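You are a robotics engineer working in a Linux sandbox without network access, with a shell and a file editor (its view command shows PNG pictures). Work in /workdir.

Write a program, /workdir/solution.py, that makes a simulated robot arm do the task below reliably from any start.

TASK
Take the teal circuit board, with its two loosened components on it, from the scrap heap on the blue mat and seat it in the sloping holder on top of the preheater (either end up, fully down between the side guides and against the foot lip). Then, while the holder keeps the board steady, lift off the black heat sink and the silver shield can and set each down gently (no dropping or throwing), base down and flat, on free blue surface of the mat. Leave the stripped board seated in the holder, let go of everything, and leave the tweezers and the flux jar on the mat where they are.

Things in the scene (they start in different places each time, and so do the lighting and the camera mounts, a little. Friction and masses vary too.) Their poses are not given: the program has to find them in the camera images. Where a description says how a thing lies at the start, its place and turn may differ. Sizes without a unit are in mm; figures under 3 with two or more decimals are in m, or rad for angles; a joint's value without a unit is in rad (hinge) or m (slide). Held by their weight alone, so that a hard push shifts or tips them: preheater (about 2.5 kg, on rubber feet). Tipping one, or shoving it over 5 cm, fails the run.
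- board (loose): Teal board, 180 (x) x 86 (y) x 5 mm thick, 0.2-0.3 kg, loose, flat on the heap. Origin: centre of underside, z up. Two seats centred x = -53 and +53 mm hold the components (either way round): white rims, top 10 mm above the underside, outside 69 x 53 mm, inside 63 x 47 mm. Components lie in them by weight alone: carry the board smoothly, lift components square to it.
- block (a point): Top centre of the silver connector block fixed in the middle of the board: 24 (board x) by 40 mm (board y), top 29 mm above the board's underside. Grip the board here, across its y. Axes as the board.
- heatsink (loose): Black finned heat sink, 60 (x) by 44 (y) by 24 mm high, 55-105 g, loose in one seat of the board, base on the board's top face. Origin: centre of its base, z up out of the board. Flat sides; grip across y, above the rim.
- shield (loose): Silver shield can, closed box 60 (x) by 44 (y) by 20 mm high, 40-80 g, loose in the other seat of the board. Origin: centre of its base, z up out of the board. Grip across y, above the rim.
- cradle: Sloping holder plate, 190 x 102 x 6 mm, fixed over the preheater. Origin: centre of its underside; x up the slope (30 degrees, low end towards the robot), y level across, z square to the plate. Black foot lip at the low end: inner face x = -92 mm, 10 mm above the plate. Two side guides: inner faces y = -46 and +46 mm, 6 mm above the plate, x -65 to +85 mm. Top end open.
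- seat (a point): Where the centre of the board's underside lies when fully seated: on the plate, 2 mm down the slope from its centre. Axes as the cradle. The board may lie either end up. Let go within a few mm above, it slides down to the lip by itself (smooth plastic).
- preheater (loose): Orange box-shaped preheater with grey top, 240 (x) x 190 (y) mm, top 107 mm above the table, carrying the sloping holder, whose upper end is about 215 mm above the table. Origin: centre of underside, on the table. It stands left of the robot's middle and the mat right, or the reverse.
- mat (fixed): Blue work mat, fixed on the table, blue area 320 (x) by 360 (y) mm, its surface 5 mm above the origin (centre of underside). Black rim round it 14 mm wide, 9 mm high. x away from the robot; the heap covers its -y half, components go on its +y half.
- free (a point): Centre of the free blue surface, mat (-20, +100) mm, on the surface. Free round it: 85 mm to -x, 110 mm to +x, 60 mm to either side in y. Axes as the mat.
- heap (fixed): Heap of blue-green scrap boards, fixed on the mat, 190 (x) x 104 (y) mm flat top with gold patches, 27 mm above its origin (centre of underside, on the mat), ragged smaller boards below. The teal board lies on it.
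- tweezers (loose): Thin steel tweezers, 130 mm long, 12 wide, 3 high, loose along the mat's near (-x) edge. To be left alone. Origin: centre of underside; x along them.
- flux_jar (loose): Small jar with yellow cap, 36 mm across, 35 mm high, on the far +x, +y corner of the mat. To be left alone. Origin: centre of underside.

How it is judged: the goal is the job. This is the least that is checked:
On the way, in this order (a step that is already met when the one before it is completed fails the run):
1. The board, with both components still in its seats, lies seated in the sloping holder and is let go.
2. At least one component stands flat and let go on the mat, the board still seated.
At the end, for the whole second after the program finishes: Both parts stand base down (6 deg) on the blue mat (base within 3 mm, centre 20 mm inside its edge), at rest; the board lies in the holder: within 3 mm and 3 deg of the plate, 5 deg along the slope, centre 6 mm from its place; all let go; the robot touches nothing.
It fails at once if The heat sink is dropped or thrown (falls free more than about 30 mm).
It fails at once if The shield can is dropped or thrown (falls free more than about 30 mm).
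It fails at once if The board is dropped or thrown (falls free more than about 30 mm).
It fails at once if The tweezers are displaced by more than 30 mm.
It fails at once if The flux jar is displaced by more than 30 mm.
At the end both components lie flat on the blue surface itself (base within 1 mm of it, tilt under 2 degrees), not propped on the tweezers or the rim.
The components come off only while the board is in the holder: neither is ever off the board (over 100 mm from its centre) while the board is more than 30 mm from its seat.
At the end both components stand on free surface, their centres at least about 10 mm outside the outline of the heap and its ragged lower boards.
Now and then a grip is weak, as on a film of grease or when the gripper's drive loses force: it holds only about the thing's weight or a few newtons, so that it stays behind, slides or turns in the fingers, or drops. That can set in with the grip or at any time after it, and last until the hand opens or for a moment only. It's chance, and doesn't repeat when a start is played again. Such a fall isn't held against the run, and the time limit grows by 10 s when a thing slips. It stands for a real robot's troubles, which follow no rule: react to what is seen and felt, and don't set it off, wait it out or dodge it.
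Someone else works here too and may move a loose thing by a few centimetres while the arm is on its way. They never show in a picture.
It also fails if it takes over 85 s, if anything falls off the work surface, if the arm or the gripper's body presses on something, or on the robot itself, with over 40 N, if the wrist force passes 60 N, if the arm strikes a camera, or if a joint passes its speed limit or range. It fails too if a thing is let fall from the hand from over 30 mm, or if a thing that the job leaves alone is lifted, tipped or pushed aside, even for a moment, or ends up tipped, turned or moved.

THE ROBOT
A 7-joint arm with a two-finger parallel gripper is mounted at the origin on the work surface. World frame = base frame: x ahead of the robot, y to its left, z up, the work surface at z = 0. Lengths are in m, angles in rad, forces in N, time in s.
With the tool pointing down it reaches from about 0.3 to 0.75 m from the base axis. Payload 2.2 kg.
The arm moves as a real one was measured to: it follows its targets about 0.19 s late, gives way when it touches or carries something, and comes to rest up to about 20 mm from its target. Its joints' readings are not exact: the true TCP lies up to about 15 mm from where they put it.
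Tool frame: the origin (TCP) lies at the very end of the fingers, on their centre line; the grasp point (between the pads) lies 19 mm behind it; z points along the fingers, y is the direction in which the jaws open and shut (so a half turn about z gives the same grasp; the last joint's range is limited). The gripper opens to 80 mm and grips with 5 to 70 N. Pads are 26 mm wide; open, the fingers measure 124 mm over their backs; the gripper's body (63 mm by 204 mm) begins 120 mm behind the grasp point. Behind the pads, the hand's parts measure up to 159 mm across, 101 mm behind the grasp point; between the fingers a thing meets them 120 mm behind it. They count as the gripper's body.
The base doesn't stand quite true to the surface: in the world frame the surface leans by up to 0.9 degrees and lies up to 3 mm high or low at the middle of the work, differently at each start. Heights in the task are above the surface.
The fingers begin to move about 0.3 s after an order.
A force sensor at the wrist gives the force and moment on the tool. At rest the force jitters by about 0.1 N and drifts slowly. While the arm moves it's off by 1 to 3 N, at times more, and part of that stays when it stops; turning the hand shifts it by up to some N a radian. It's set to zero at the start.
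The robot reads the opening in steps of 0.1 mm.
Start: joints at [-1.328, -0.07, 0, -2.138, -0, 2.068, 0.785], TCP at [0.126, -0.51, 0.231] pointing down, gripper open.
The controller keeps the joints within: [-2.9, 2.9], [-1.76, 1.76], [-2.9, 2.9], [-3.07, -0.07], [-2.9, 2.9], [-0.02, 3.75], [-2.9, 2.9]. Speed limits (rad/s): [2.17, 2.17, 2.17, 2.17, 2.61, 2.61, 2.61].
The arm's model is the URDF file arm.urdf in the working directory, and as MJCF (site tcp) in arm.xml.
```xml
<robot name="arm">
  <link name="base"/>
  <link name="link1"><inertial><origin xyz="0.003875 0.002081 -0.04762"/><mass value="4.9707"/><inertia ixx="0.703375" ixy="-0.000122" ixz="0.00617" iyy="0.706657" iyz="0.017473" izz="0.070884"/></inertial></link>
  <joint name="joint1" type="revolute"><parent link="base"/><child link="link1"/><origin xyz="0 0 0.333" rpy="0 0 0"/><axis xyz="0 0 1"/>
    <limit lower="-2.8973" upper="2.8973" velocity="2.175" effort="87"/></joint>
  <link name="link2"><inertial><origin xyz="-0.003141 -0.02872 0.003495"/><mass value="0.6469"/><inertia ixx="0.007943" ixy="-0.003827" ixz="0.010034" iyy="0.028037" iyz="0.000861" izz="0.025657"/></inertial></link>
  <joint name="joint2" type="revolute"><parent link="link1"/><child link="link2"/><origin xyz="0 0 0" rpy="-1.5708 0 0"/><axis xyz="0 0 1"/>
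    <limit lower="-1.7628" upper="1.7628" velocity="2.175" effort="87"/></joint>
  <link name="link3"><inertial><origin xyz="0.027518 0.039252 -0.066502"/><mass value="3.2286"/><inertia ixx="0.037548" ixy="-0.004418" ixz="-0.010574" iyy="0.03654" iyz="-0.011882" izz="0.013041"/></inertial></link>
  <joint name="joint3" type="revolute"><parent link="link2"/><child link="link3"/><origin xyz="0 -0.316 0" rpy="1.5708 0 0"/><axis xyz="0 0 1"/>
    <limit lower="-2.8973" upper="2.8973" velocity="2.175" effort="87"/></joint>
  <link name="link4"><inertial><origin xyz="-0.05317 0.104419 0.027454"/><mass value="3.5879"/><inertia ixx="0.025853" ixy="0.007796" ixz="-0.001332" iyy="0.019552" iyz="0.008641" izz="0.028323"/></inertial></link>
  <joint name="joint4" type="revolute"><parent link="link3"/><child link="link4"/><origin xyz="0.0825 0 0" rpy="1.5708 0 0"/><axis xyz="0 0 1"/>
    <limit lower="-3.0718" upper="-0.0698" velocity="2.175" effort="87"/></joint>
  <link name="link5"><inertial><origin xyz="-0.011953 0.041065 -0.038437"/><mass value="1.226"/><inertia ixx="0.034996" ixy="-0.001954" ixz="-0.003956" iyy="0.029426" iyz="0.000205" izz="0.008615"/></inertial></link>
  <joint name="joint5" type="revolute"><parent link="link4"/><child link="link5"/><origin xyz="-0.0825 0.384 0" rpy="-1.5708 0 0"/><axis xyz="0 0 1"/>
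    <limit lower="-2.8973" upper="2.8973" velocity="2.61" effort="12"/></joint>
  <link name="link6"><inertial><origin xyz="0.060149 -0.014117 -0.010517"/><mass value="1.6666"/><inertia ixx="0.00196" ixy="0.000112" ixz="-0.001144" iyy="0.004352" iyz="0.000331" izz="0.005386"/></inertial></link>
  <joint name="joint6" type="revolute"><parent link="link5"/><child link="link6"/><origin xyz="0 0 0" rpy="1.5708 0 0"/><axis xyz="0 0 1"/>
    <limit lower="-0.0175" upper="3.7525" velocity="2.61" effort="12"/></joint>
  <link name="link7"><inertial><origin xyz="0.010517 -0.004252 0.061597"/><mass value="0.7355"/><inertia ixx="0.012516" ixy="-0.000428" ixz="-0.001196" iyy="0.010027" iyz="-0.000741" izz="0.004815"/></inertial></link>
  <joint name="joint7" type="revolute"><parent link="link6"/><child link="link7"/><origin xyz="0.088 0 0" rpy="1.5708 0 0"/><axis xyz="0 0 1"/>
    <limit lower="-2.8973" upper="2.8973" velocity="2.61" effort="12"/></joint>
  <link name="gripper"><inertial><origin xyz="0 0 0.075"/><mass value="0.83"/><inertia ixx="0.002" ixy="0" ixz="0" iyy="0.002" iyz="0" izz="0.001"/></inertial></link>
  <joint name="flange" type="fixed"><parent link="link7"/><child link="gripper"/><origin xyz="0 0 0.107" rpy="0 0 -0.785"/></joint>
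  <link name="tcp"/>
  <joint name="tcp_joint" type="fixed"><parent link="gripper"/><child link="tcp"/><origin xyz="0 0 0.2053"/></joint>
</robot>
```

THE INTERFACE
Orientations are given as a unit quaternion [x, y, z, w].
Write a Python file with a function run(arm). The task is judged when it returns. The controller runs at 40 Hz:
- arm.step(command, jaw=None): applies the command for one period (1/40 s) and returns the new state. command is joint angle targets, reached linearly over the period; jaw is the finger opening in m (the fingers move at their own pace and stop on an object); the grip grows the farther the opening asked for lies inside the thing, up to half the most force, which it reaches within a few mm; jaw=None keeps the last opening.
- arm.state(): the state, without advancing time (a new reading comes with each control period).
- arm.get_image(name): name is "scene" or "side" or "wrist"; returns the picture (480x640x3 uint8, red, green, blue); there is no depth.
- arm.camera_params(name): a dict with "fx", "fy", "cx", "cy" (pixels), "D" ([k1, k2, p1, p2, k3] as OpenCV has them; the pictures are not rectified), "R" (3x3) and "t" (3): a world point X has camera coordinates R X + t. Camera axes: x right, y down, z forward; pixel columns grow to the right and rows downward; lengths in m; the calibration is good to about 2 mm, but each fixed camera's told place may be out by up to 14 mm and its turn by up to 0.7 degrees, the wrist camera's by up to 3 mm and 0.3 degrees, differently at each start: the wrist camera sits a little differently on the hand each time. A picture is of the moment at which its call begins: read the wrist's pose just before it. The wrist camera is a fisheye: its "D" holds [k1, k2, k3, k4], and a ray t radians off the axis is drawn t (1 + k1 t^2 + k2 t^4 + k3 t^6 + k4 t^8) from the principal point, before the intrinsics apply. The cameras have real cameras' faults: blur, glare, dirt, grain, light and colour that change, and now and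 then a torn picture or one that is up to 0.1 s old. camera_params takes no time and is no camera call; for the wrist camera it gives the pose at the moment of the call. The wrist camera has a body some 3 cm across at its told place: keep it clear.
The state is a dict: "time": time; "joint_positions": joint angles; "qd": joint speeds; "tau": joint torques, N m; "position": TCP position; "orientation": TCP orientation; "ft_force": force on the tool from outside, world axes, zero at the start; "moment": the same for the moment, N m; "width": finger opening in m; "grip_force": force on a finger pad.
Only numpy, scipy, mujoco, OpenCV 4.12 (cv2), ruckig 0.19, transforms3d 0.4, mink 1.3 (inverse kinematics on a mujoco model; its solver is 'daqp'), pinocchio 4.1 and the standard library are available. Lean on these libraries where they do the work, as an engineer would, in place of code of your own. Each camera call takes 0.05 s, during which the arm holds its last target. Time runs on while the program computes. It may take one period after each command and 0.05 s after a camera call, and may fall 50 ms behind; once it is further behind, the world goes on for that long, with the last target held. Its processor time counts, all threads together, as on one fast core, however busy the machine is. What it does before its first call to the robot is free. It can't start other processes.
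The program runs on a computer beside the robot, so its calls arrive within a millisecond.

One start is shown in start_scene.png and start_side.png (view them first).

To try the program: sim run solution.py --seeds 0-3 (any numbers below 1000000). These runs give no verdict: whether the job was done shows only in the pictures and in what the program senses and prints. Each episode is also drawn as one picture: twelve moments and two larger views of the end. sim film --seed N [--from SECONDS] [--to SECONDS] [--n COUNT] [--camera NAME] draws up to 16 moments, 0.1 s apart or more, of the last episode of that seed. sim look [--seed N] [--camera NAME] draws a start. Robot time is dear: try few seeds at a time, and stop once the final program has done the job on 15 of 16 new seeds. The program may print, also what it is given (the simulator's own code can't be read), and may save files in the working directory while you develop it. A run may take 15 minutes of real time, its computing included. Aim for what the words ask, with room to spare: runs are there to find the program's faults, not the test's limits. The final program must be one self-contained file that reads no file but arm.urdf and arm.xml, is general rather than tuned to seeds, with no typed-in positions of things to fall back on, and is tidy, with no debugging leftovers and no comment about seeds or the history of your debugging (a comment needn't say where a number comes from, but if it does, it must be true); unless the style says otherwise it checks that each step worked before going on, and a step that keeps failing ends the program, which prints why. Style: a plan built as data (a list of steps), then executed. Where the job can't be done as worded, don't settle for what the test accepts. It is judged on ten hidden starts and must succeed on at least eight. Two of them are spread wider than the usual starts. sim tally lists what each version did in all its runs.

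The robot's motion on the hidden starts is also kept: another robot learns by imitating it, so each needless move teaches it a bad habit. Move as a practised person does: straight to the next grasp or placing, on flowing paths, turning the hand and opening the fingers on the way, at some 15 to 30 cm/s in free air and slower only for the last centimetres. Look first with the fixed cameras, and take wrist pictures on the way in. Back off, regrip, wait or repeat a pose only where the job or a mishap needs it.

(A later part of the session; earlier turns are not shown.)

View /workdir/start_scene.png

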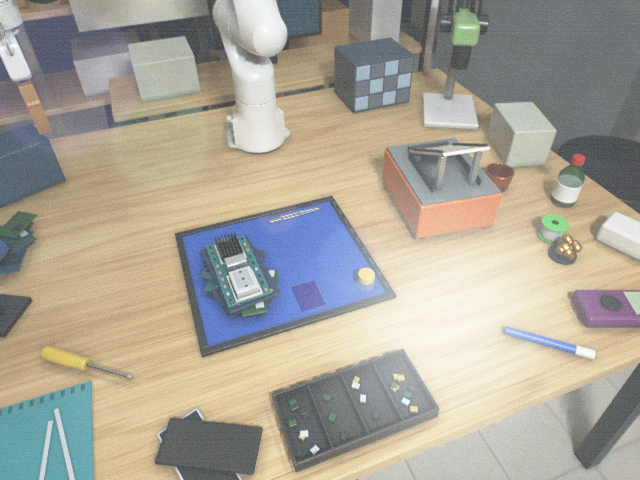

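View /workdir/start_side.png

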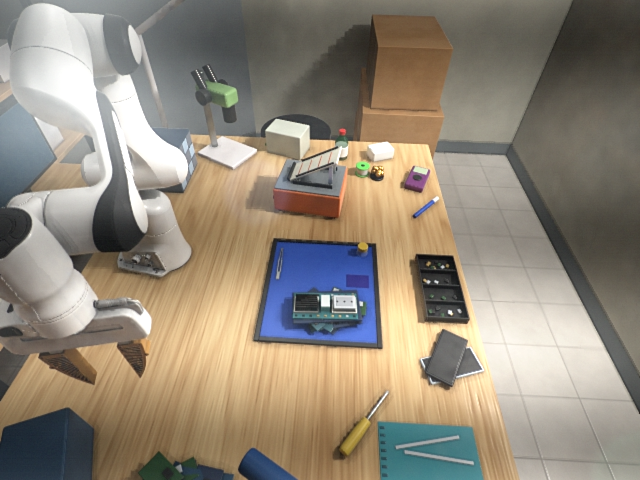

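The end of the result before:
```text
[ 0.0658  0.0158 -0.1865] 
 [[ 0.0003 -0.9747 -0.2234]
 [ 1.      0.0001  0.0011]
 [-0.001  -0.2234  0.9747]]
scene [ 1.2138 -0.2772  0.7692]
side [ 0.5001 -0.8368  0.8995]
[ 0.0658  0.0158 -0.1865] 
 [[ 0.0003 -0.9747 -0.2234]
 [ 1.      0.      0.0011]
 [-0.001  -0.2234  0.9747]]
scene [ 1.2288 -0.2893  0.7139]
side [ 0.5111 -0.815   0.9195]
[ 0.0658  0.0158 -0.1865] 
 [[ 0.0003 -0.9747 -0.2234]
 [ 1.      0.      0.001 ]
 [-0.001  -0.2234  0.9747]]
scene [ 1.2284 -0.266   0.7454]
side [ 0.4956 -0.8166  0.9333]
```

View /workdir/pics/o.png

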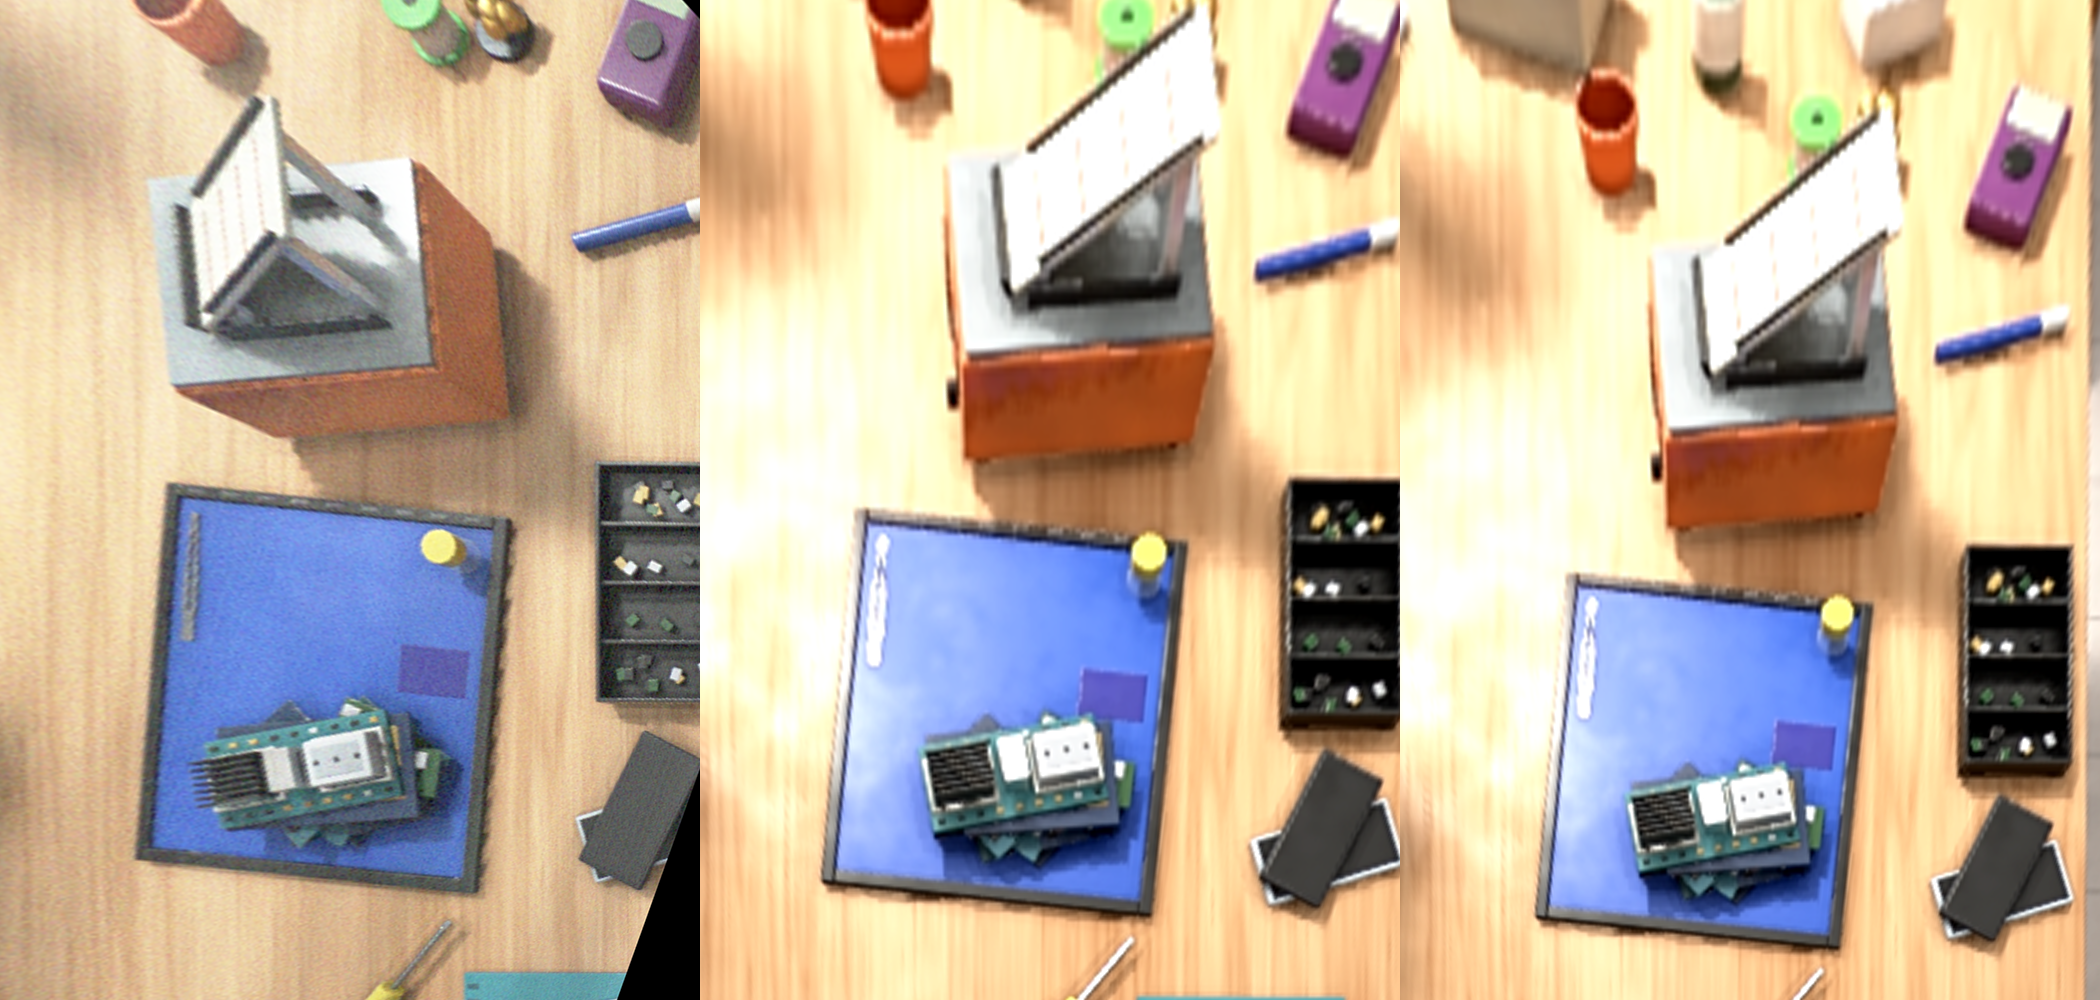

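```bash
cd /workdir; cat > dev/explore.py <<'E'
import numpy as np, pickle, mujoco, time
from scipy.spatial.transform import Rotation as Ro
m=mujoco.MjModel.from_xml_path('arm.xml'); d=mujoco.MjData(m)
def fk(q):
    d.qpos[:]=q; mujoco.mj_kinematics(m,d); mujoco.mj_comPos(m,d); return d.site_xpos[0].copy(), d.site_xmat[0].reshape(3,3).copy()
def ik(q,p,R):
    q=q.copy();J=np.zeros((6,7))
    for _ in range(4):
        a,b=fk(q); mujoco.mj_jacSite(m,d,J[:3],J[3:],0)
        e=np.r_[p-a,Ro.from_matrix(R@b.T).as_rotvec()]
        q+=J.T@np.linalg.solve(J@J.T+1e-5*np.eye(6),e)
    return q
def ori(yaw,tilt=0): return Ro.from_euler('ZYX',[yaw,-tilt,180],degrees=True).as_matrix()
def run(arm):
    s=arm.state(); q=s['joint_positions'].copy(); log=[];pics=[]
    def snap(tag):
        s=arm.state();p=arm.camera_params('wrist');im=arm.get_image('wrist');pics.append((tag,s,p,im,arm.state()))
    def go(p,R,T,hold=1.0,jaw=None):
        nonlocal q
        p0,R0=fk(q);rv=Ro.from_matrix(R@R0.T).as_rotvec();n=int(T*40)
        for i in range(1,n+1+int(hold*40)):
            u=min(i/n,1);u=u**3*(10-15*u+6*u*u)
            q=ik(q,p0+u*(np.array(p)-p0),Ro.from_rotvec(u*rv).as_matrix()@R0)
            log.append((q.copy(),arm.step(q,jaw)))
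            if i==n//2: snap('mid')
        snap('end')
    go([.5,-.275,.2],ori(10),2.5)
    go([.5,-.275,.11],ori(10),1.)
    go([.5,-.275,.1],ori(10),.5,jaw=.06)
    go([.5,-.275,.095],ori(10),.5,jaw=.04)
    go([.5,-.275,.098],ori(10),.5,jaw=.0)
    go([.47,0.0,.32],ori(5,15),2.,jaw=.08)
    go([.48,.19,.3],ori(5,30),1.5)
    go([.515,.19,.23],ori(5,30),1.)
    go([.47,0.0,.32],ori(5,15),1.5,0.2)
    go([.5,-.1,.12],ori(-5,0),1.5)
    pickle.dump((log,pics),open('data/ex0.pkl','wb'))
E
sim run dev/explore.py --seeds 0; cat > dev/t2.py <<'E'
import pickle,numpy as np,cv2,sys
sys.path.insert(0,'dev');from explore import fk
np.set_printoptions(precision=1,suppress=True,linewidth=200)
log,pics=pickle.load(open('data/ex0.pkl','rb'))
for i,(q,s) in enumerate(log):
    if i%8==0: print('%.2f'%s['time'],fk(q)[0]*1e3,(s['position']-fk(q)[0])*1e3,(s['joint_positions']-q)*1e3,s['ft_force'],'%.1f %.1f'%(s['width']*1e3,s['grip_force']))
ims=[p[3] for p in pics]
for i,p in enumerate(pics):print(i,p[0],p[1]['time'],p[4]['time'])
sel=[0,1,3,7,9,10,11,12,13,15,18,19]
cv2.imwrite('pics/o.png',np.vstack([np.hstack([ims[j] for j in sel[i*3:i*3+3]]) for i in range(4)])[...,::-1])
E
python dev/t2.py; python -c "import matplotlib"
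```

View /workdir/pics/o.png

```text
seed 0: ran (24.0 s)
  peaks (forces smoothed over 0.04 s; joint_speed as a share of its limit): {'wrist_N': 1.39, 'joint_speed': 0.39}
seed 0 drawn, picture: /workdir/pics/film_17_0.png
1 run
0.03 [ 126.1 -509.1  229. ] [ 0. -0. -0.] [ 0.  0. -0.  0.  0.  0. -0.] [ 0.  -0.1  0.1] 80.5 0.0
0.23 [ 128.5 -507.6  228.8] [-2.4 -1.3 -0.5] [-2.6  3.7 -2.4  3.3 -0.2 -0.9  4.6] [-0.3  0.1 -0.1] 80.5 0.0
0.42 [ 140.1 -500.3  227.9] [-12.8  -7.6  -0.8] [-12.9  16.  -14.2  17.2  -1.3  -5.1  27. ] [-1.2 -0.3  0.6] 80.5 0.0
0.62 [ 164.8 -484.9  226. ] [-25.  -17.1  -1.7] [-25.7  36.6 -29.2  39.7  -4.6 -13.4  58.9] [-1.9  0.2 -0.4] 80.5 0.0
0.82 [ 202.7 -461.1  223. ] [-35.8 -26.5  -3.5] [-40.4  56.  -40.9  58.7 -11.2 -24.1  87.1] [-2.4 -0.9  0.2] 80.5 0.0
1.02 [ 251.3 -430.7  219.3] [-44.3 -33.4  -3. ] [-52.8  52.5 -50.1  55.7 -20.3 -28.5 110.5] [0.7 0.8 0.1] 80.5 0.0
1.23 [ 306.  -396.4  215. ] [-48.5 -35.6  -1.5] [-58.7  28.8 -55.3  31.9 -21.1 -27.5 124.2] [-1.3  0.  -0.1] 80.5 0.0
1.48 [ 361.5 -361.7  210.7] [-43.4 -28.2  -0.2] [-46.5  -6.9 -48.7  -5.2 -15.  -21.6 122. ] [-2.1 -0.1  0.3] 80.5 0.0
1.68 [ 412.1 -330.1  206.8] [-51.8 -27.    1.9] [-48.8 -54.3 -52.8 -54.5  -1.3  -9.7 111.9] [-3.1 -1.8 -0.1] 80.5 0.0
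1.88 [ 453.  -304.4  203.6] [-45.3 -15.7   0.6] [-34.4 -77.7 -41.4 -85.6  19.8   3.9  96. ] [-2.  -1.   0.1] 80.5 0.0
2.08 [ 481.1 -286.8  201.5] [-33.2  -5.8  -0.4] [-20.6 -71.8 -29.  -83.   35.4   9.9  70.5] [-2.8 -1.1 -0.4] 80.5 0.0
2.27 [ 495.8 -277.6  200.3] [-20.6  -0.   -2.3] [ -8.9 -49.6 -18.1 -63.5  30.5  13.9  46.5] [-2.  -0.8  0.4] 80.5 0.0
2.48 [ 499.9 -275.1  200. ] [-9.6  4.1 -4.2] [  0.6 -25.6  -9.9 -41.1  22.4  15.2  27.1] [-3.3 -1.3 -0.2] 80.5 0.0
2.67 [ 500. -275.  200.] [-5.   4.7 -4.9] [  3.5 -13.9  -7.3 -29.2  18.8  15.2  16.6] [-3.  -1.7 -0.3] 80.5 0.0
2.88 [ 500. -275.  200.] [-4.3  4.2 -4.7] [  3.5 -12.4  -7.3 -27.1  18.3  15.2  13.7] [-3.3 -2.1 -0.3] 80.5 0.0
3.08 [ 500. -275.  200.] [-4.2  4.2 -4.6] [  3.4 -12.4  -7.3 -26.9  18.3  15.3  13.3] [-3.2 -1.8 -0.2] 80.5 0.0
3.27 [ 500. -275.  200.] [-4.2  4.2 -4.6] [  3.5 -12.4  -7.3 -26.9  18.2  15.2  13.2] [-3.2 -1.8 -0.3] 80.5 0.0
3.48 [ 500. -275.  200.] [-4.2  4.2 -4.6] [  3.5 -12.4  -7.3 -26.8  18.2  15.3  13.2] [-3.2 -1.9 -0.2] 80.5 0.0
3.73 [ 500.  -275.   198.6] [-4.2  4.2 -3.1] [  3.3 -13.9  -7.2 -24.9  19.   11.8  12.6] [-3.4 -1.9 -0.2] 80.5 0.0
3.92 [ 500.  -275.   182.2] [-4.6  4.1 11.9] [  1.7 -30.2  -6.2  -3.3  26.9 -26.8   6. ] [-3.6 -1.6  0.2] 80.5 0.0
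4.17 [ 500.  -275.   150.8] [-2.9  2.1 24.6] [ -2.2 -38.2  -2.5  22.5  34.  -63.9  -9.2] [-3.1 -3.1  1. ] 80.5 0.0
4.38 [ 500.  -275.   121.8] [-2.4  2.2 24.8] [ -7.5 -37.9   3.6  24.7  40.8 -70.6 -26.2] [-4.3 -0.8  0.2] 80.5 0.0
4.58 [ 500.  -275.   110.3] [-2.3  3.2  9.4] [-10.2 -14.3   7.   11.3  32.3 -38.3 -33.7] [-3.3 -1.7 -1.2] 80.5 0.0
4.78 [ 500. -275.  110.] [-1.9  4.2 -3. ] [-10.3   8.5   7.1   5.8  24.5 -15.1 -33.4] [-3.5 -2.4 -0.6] 80.5 0.0
4.97 [ 500. -275.  110.] [-1.3  4.  -3.4] [-10.3   9.7   7.1   5.8  24.2 -12.5 -33.5] [-3.4 -2.  -0.4] 80.5 0.0
5.17 [ 500. -275.  110.] [-1.3  4.  -3.4] [-10.3   9.7   7.1   5.7  24.2 -12.2 -33.4] [-3.5 -2.  -0.2] 80.5 0.0
5.38 [ 500. -275.  110.] [-1.3  4.  -3.3] [-10.3   9.7   7.1   5.8  24.2 -12.2 -33.4] [-3.4 -1.9 -0.2] 80.5 0.0
5.58 [ 500. -275.  110.] [-1.3  4.  -3.3] [-10.2   9.7   7.1   5.8  24.2 -12.2 -33.4] [-3.4 -1.9 -0.3] 80.5 0.0
5.83 [ 500. -275.  109.] [-1.3  4.  -2.3] [-10.5   7.9   7.4   6.5  25.2 -14.5 -34.1] [-3.5 -2.  -0.2] 80.5 0.0
6.08 [ 500.  -275.   102.4] [-1.1  3.5  4. ] [-12.3  -3.1   9.6   9.7  29.2 -26.3 -37.3] [-3.4 -1.6  0.1] 76.5 0.0
6.28 [ 500. -275.  100.] [-1.4  3.5  2.7] [-12.7  -2.2  10.2   7.   27.  -22.2 -35.7] [-3.8 -2.  -0.1] 60.9 0.0
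6.47 [ 500. -275.  100.] [-1.6  3.8 -0.7] [-12.3   4.    9.5   5.6  24.9 -16.6 -34.5] [-3.5 -1.7  0.2] 60.1 0.0
6.67 [ 500. -275.  100.] [-1.5  3.8 -0.9] [-12.3   4.5   9.5   5.6  24.9 -15.9 -34.5] [-3.4 -1.9  0.3] 60.0 0.0
6.88 [ 500. -275.  100.] [-1.4  3.8 -0.9] [-12.2   4.5   9.4   5.6  24.9 -15.8 -34.5] [-3.4 -1.9  0.1] 60.0 0.0
7.08 [ 500. -275.  100.] [-1.4  3.8 -0.9] [-12.2   4.5   9.4   5.6  24.9 -15.8 -34.5] [-3.4 -1.8  0.1] 60.0 0.0
7.33 [ 500. -275.  100.] [-1.5  3.8 -0.9] [-12.2   4.5   9.4   5.6  24.9 -15.9 -34.5] [-3.3 -1.8  0.1] 60.0 0.0
7.53 [ 500. -275.   98.] [-1.4  3.8  1.1] [-12.8   1.   10.2   6.8  26.8 -20.2 -35.8] [-3.3 -1.8  0.1] 60.0 0.0
7.78 [ 500.  -275.    95.1] [-1.4  3.6  2.5] [-12.9  -1.6  10.5   7.2  27.3 -22.2 -36.1] [-3.2 -1.5  0. ] 46.8 0.0
7.97 [ 500. -275.   95.] [-1.4  3.7  0.1] [-12.3   2.7   9.7   6.1  25.3 -17.7 -34.8] [-3.5 -2.  -0.2] 40.1 0.0
8.18 [ 500. -275.   95.] [-1.4  3.7 -0.5] [-12.3   4.1   9.5   6.1  25.  -16.7 -34.7] [-3.2 -1.7  0.2] 40.0 0.0
8.38 [ 500. -275.   95.] [-1.4  3.7 -0.5] [-12.2   4.1   9.5   6.1  25.  -16.5 -34.6] [-3.1 -1.9 -0.1] 40.0 0.0
8.57 [ 500. -275.   95.] [-1.4  3.7 -0.5] [-12.2   4.1   9.5   6.1  25.  -16.5 -34.7] [-3.2 -1.9  0.1] 40.0 0.0
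8.78 [ 500. -275.   95.] [-1.4  3.7 -0.5] [-12.2   4.1   9.5   6.1  25.1 -16.5 -34.7] [-3.  -1.9  0.1] 40.0 0.0
9.03 [ 500.  -275.    95.3] [-1.4  3.7 -0.8] [-12.1   4.7   9.4   5.9  24.7 -15.8 -34.4] [-3.2 -1.9  0.2] 40.0 0.0
9.28 [ 500.  -275.    97.3] [-1.4  3.7 -2.8] [-11.5   8.2   8.6   4.8  22.7 -11.5 -33.1] [-3.2 -1.8  0.3] 36.0 0.0
9.47 [ 500. -275.   98.] [-1.4  3.7 -3.5] [-11.3   9.4   8.4   4.4  21.9 -10.  -32.6] [-3.1 -1.8  0.2] 16.8 0.0
9.68 [ 500. -275.   98.] [-1.4  3.7 -3.5] [-11.3   9.4   8.4   4.4  21.9  -9.9 -32.5] [-3.3 -2.   0.2] 0.9 0.0
9.88 [ 500. -275.   98.] [-1.4  3.7 -3.5] [-11.3   9.4   8.4   4.4  21.9 -10.  -32.6] [-3.2 -1.9  0.2] 0.4 0.0
10.07 [ 500. -275.   98.] [-1.4  3.7 -3.6] [-11.3   9.4   8.4   4.3  21.9 -10.  -32.5] [-3.4 -2.   0.3] 0.4 0.0
10.28 [ 500. -275.   98.] [-1.3  3.7 -3.5] [-11.3   9.4   8.4   4.4  21.9  -9.9 -32.6] [-3.2 -2.   0.3] 0.4 0.0
10.53 [ 500. -275.   98.] [-1.4  3.7 -3.6] [-11.3   9.4   8.4   4.4  21.9 -10.  -32.6] [-3.2 -2.   0.2] 0.4 0.0
10.72 [ 499.6 -271.7  100.7] [-1.   0.4 -6.2] [-11.2  20.8   4.7  13.1  14.7 -10.7 -32.8] [-3.3 -2.1  0.2] 0.4 0.0
10.93 [ 498.  -256.3  113.1] [  1.6 -13.6 -18.3] [ -8.9  73.8 -11.9  52.5 -20.5 -12.6 -31.2] [-3.2 -2.6 -0.6] 8.9 0.0
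11.12 [ 494.6 -225.5  138. ] [  7.8 -33.2 -34.4] [ -9.3 152.4 -32.7 105.3 -75.9  -9.  -24.4] [-4.  -3.4 -0.6] 28.6 0.0
11.32 [ 489.8 -181.7  173.3] [ 16.7 -45.2 -44. ] [ -26.2  211.7  -33.5  128.9 -109.3   13.8  -23.7] [-5.  -3.6 -0.7] 48.6 0.0
11.57 [ 484.3 -131.1  214.2] [ 23.5 -37.3 -35.7] [-35.2 191.3 -15.9  96.3 -82.1  46.4 -36.9] [-2.9 -2.3 -0.2] 73.6 0.0
11.78 [478.9 -81.4 254.3] [ 20.9 -44.  -38.8] [-49.6 189.7 -12.8  69.1 -83.3  67.5 -58.8] [-3.6 -3.5  0.3] 79.9 0.0
11.97 [474.4 -40.4 287.4] [ 18.7 -39.9 -35.3] [-44.2 162.4 -14.4  41.9 -59.9  67.7 -72.2] [-2.4 -3.  -1. ] 80.0 0.0
12.18 [471.5 -13.4 309.2] [ 14.7 -25.8 -22.2] [-24.  106.  -11.4  22.  -38.2  50.2 -58.6] [-2.7 -1.3 -1. ] 80.0 0.0
12.38 [470.2  -1.6 318.7] [  9.6 -12.3  -9.4] [ -6.7  53.4  -6.9  11.  -22.9  31.5 -36.9] [-3.7 -0.9 -1. ] 80.0 0.0
12.57 [470.   0. 320.] [ 6.5 -5.  -2.3] [  1.7  24.8  -3.9   6.9 -14.7  21.  -22.6] [-3.1 -0.8 -0.4] 80.0 0.0
12.78 [470.   0. 320.] [ 5.7 -4.7 -2.4] [  2.2  21.6  -3.8   4.5 -13.2  20.2 -21. ] [-3.  -1.4 -0.9] 80.0 0.0
12.97 [470.   0. 320.] [ 5.3 -4.8 -3.1] [  2.2  21.6  -3.8   3.2 -13.1  20.2 -21. ] [-2.8 -1.8 -0.6] 80.0 0.0
13.18 [470.   0. 320.] [ 5.3 -4.8 -3.1] [  2.1  21.6  -3.8   3.1 -13.   20.2 -21. ] [-2.8 -1.8 -0.7] 80.0 0.0
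13.38 [470.   0. 320.] [ 5.3 -4.8 -3.1] [  2.2  21.6  -3.8   3.1 -13.   20.2 -21. ] [-2.8 -1.8 -0.6] 80.0 0.0
13.62 [470.   0. 320.] [ 5.3 -4.8 -3.1] [  2.1  21.6  -3.8   3.2 -13.   20.2 -21. ] [-3.  -1.8 -0.6] 80.0 0.0
13.82 [470.3   5.1 319.5] [ 5.  -9.7 -2.6] [ -4.3  29.2  -9.2  10.8 -20.1  11.8 -26.8] [-3.1 -1.9 -0.7] 80.0 0.0
14.03 [471.4  26.9 317.2] [  3.9 -25.2  -1.3] [-27.1  58.5 -29.8  39.7 -41.1 -25.1 -49. ] [-3.8 -3.  -0.6] 80.0 0.0
14.22 [473.5  65.9 313.1] [  2.2 -37.9   0.2] [-48.7  85.2 -56.1  68.6 -60.8 -76.1 -73.8] [-2.5 -2.  -0.8] 80.0 0.0
14.47 [475.9 112.7 308.1] [  2.5 -29.2  -0. ] [-38.4  73.6 -58.3  58.3 -53.3 -79.2 -71.6] [-2.7  0.  -0.7] 80.0 0.0
14.68 [478.1 154.7 303.7] [  0.1 -33.5   0.6] [-33.3  55.8 -77.3  43.5 -53.7 -91.8 -83.3] [-3.  -2.1 -1.1] 80.0 0.0
14.88 [479.5 181.3 300.9] [ -0.6 -20.9  -1.5] [-15.4  39.3 -58.   25.7 -36.4 -67.4 -64.7] [-2.9 -2.4 -2.5] 80.0 0.0
15.07 [480.  189.8 300. ] [-1.8 -4.9 -3.9] [ -3.5  25.8 -21.1  15.1 -21.2 -35.  -33.3] [-3.5 -0.6 -0.8] 80.0 0.0
15.28 [480. 190. 300.] [-1.5  0.3 -4.5] [ -2.2  20.4  -4.9  11.6 -15.1 -19.9 -20.9] [-2.8 -1.6 -1.3] 80.0 0.0
15.47 [480. 190. 300.] [-1.1 -0.1 -4.5] [ -2.2  20.4  -4.9  10.4 -14.2 -17.2 -20.9] [-2.9 -1.9 -1.3] 80.0 0.0
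15.68 [480. 190. 300.] [-1.1 -0.1 -4.5] [ -2.2  20.4  -4.9  10.3 -14.1 -16.9 -20.9] [-2.7 -2.  -1.2] 80.0 0.0
15.88 [480. 190. 300.] [-1.1 -0.1 -4.5] [ -2.2  20.4  -5.   10.3 -14.1 -16.9 -20.9] [-2.8 -2.  -1.2] 80.0 0.0
16.07 [480. 190. 300.] [-1.1 -0.1 -4.5] [ -2.2  20.4  -5.   10.3 -14.1 -16.9 -20.9] [-2.9 -1.9 -1.2] 80.0 0.0
16.32 [480.6 190.  298.9] [-1.7 -0.1 -3.4] [ -0.9  17.4  -7.4  10.9 -14.7 -20.9 -20.5] [-2.8 -1.9 -1.2] 80.0 0.0
16.52 [486.9 190.  286.2] [-7.5 -0.7  8.8] [ 15.5 -18.3 -35.1  14.1 -19.5 -60.4 -16.6] [-2.7 -1.5 -0.7] 80.0 0.0
16.77 [499.1 190.  261.7] [-14.8   0.4  18. ] [ 46.1 -66.6 -58.1  -0.7 -14.  -83.8 -11.5] [-3.9 -1.3 -0.4] 80.0 0.0
16.98 [510.4 190.  239.2] [-17.3  -1.2  19.3] [ 62.6 -85.3 -71.5  -9.6  -7.4 -95.5 -11.5] [-3.5 -1.7 -0.9] 80.0 0.0
17.18 [514.9 190.  230.3] [-11.7  -1.9   7.7] [ 41.7 -48.9 -43.6 -11.9  -2.2 -55.  -13.5] [-2.7 -1.4 -1.1] 80.0 0.0
17.38 [515. 190. 230.] [-7.6 -2.1 -3.3] [ 20.5  -8.7 -19.8 -11.9  -2.  -20.2 -13.6] [-2.7 -2.1 -2.1] 80.0 0.0
17.57 [515. 190. 230.] [-7.  -1.7 -4.4] [ 19.7  -2.9 -18.2 -11.9  -2.  -15.  -13.6] [-3.1 -2.  -1.6] 80.0 0.0
17.77 [515. 190. 230.] [-7.1 -1.4 -4.5] [ 19.7  -3.  -17.4 -11.9  -2.  -14.4 -13.6] [-3.  -1.8 -1.5] 80.0 0.0
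17.98 [515. 190. 230.] [-7.  -1.4 -4.4] [ 19.7  -3.  -17.4 -11.9  -2.  -14.3 -13.6] [-3.1 -1.8 -1.4] 80.0 0.0
18.18 [515. 190. 230.] [-7.  -1.4 -4.4] [ 19.7  -2.9 -17.4 -11.9  -2.  -14.3 -13.6] [-3.  -1.9 -1.5] 80.0 0.0
18.43 [514.8 189.  230.5] [-6.8 -0.4 -4.9] [ 18.4  -1.6 -13.4 -11.8  -2.  -10.7 -11.4] [-3.1 -1.9 -1.4] 80.0 0.0
18.62 [511.8 176.4 236.4] [ -3.7  12.  -10.8] [  3.6  16.2  36.5 -10.8   0.4  36.1  16.3] [-3.5 -1.  -2.2] 80.0 0.0
18.82 [504.4 145.3 251.2] [  5.5  30.8 -21.6] [-10.8  51.7 111.4 -16.3  18.3 130.9  69.2] [-3.1  1.8 -1.6] 80.0 0.0
19.02 [493.9 100.9 272.2] [ 11.5  39.7 -31. ] [  5.4  59.2 132.2 -36.9  52.7 178.   80.1] [-3.3 -1.8 -1.8] 80.0 0.0
19.27 [483.   54.9 294. ] [ 12.   39.  -27.2] [ 44.2  28.8  85.9 -59.4  65.2 162.   68. ] [-4.3 -1.3 -1.4] 80.0 0.0
19.48 [474.7  19.7 310.7] [  9.4  36.7 -25.2] [ 56.5   1.   61.1 -73.9  60.6 138.7  62.8] [-4.1 -2.  -1.4] 80.0 0.0
19.68 [470.6   2.5 318.8] [  5.5  18.2 -15.3] [ 36.  -11.   23.7 -57.5  39.9  86.6  36.2] [-3.3 -1.8 -1.5] 80.0 0.0
19.88 [470.  -0. 320.] [ 1.7  4.9 -7.1] [ 18.2 -12.7   2.1 -36.9  22.1  46.5  18.9] [-3.8 -2.7 -1. ] 80.0 0.0
20.12 [470.  -0. 320.] [ 0.6  4.  -6.2] [ 16.3 -11.9   0.4 -32.3  17.9  37.6  17.8] [-3.  -1.4 -0.6] 80.0 0.0
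20.32 [470.8  -2.7 314.7] [-0.3  6.6 -1.2] [ 22.2 -23.2  -4.6 -29.8  21.2  29.3  15.4] [-2.8 -1.3 -0.6] 80.0 0.0
20.52 [474.3 -14.2 291.7] [-4.4 16.  17.6] [ 47.2 -65.9 -27.3 -21.6  33.7  -5.4   2.7] [-3.5 -1.9  0.1] 80.0 0.0
20.73 [480.4 -34.7 250.7] [-12.1  24.8  38.9] [  74.3 -127.6  -57.5  -18.    60.1  -63.2  -31.6] [-4.2 -1.4 -1.6] 80.0 0.0
20.98 [487.8 -59.3 201.4] [-13.7  19.6  37.6] [  72.8 -147.5  -59.3  -35.1   88.5  -63.9  -79.1] [-1.2 -3.6 -2.1] 80.0 0.0
21.18 [494.4 -81.4 157.2] [-18.6  19.3  38.3] [  80.1 -188.2  -60.3  -67.9  142.2  -52.6 -125.6] [-2.6 -2.4 -0. ] 80.0 0.0
21.38 [498.6 -95.4 129.2] [-20.1  12.   25.2] [  48.3 -159.   -30.6  -77.9  123.6  -20.9 -111.4] [-3.9 -1.  -0.6] 80.0 0.0
21.57 [500.  -99.9 120.2] [-15.1   4.5   5.5] [ 25.2 -69.6 -22.4 -50.4  59.9  -0.9 -64.3] [-3.5 -0.4 -0.9] 80.0 0.0
21.77 [ 500. -100.  120.] [-9.6  2.9 -5.2] [ 18.4 -12.2 -22.2 -23.9  28.2   2.8 -38.8] [-2.5 -0.7 -0.4] 80.0 0.0
21.98 [ 500. -100.  120.] [-6.9  2.9 -4.5] [ 18.4  -6.8 -21.9 -17.2  26.2   2.7 -35.6] [-3.3 -1.1  0.3] 80.0 0.0
22.18 [ 500. -100.  120.] [-6.3  3.1 -4.1] [ 18.4  -6.8 -21.2 -16.2  26.2   2.7 -34.9] [-3.2 -1.2  0.1] 80.0 0.0
22.38 [ 500. -100.  120.] [-6.3  3.1 -4.1] [ 18.4  -6.8 -21.2 -16.2  26.2   2.8 -34.9] [-3.1 -1.1  0.1] 80.0 0.0
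22.57 [ 500. -100.  120.] [-6.3  3.1 -4.1] [ 18.4  -6.8 -21.2 -16.2  26.1   2.8 -34.8] [-3.2 -1.   0.1] 80.0 0.0
0 mid 1.25 1.3
1 end 3.55 3.6
2 mid 4.1 4.15
3 end 5.65 5.7
4 mid 5.95 6.0
5 end 7.25 7.3
6 mid 7.55 7.6
7 end 8.85 8.9
8 mid 9.15 9.2
9 end 10.45 10.5
10 mid 11.5 11.55
11 end 13.55 13.6
12 mid 14.35 14.4
13 end 16.15 16.2
14 mid 16.7 16.75
15 end 18.25 18.3
16 mid 19.05 19.1
17 end 20.05 20.1
18 mid 20.85 20.9
19 end 22.65 22.7
Traceback (most recent call last):
  File "<string>", line 1, in <module>
    import matplotlib
ModuleNotFoundError: No module named 'matplotlib'
```

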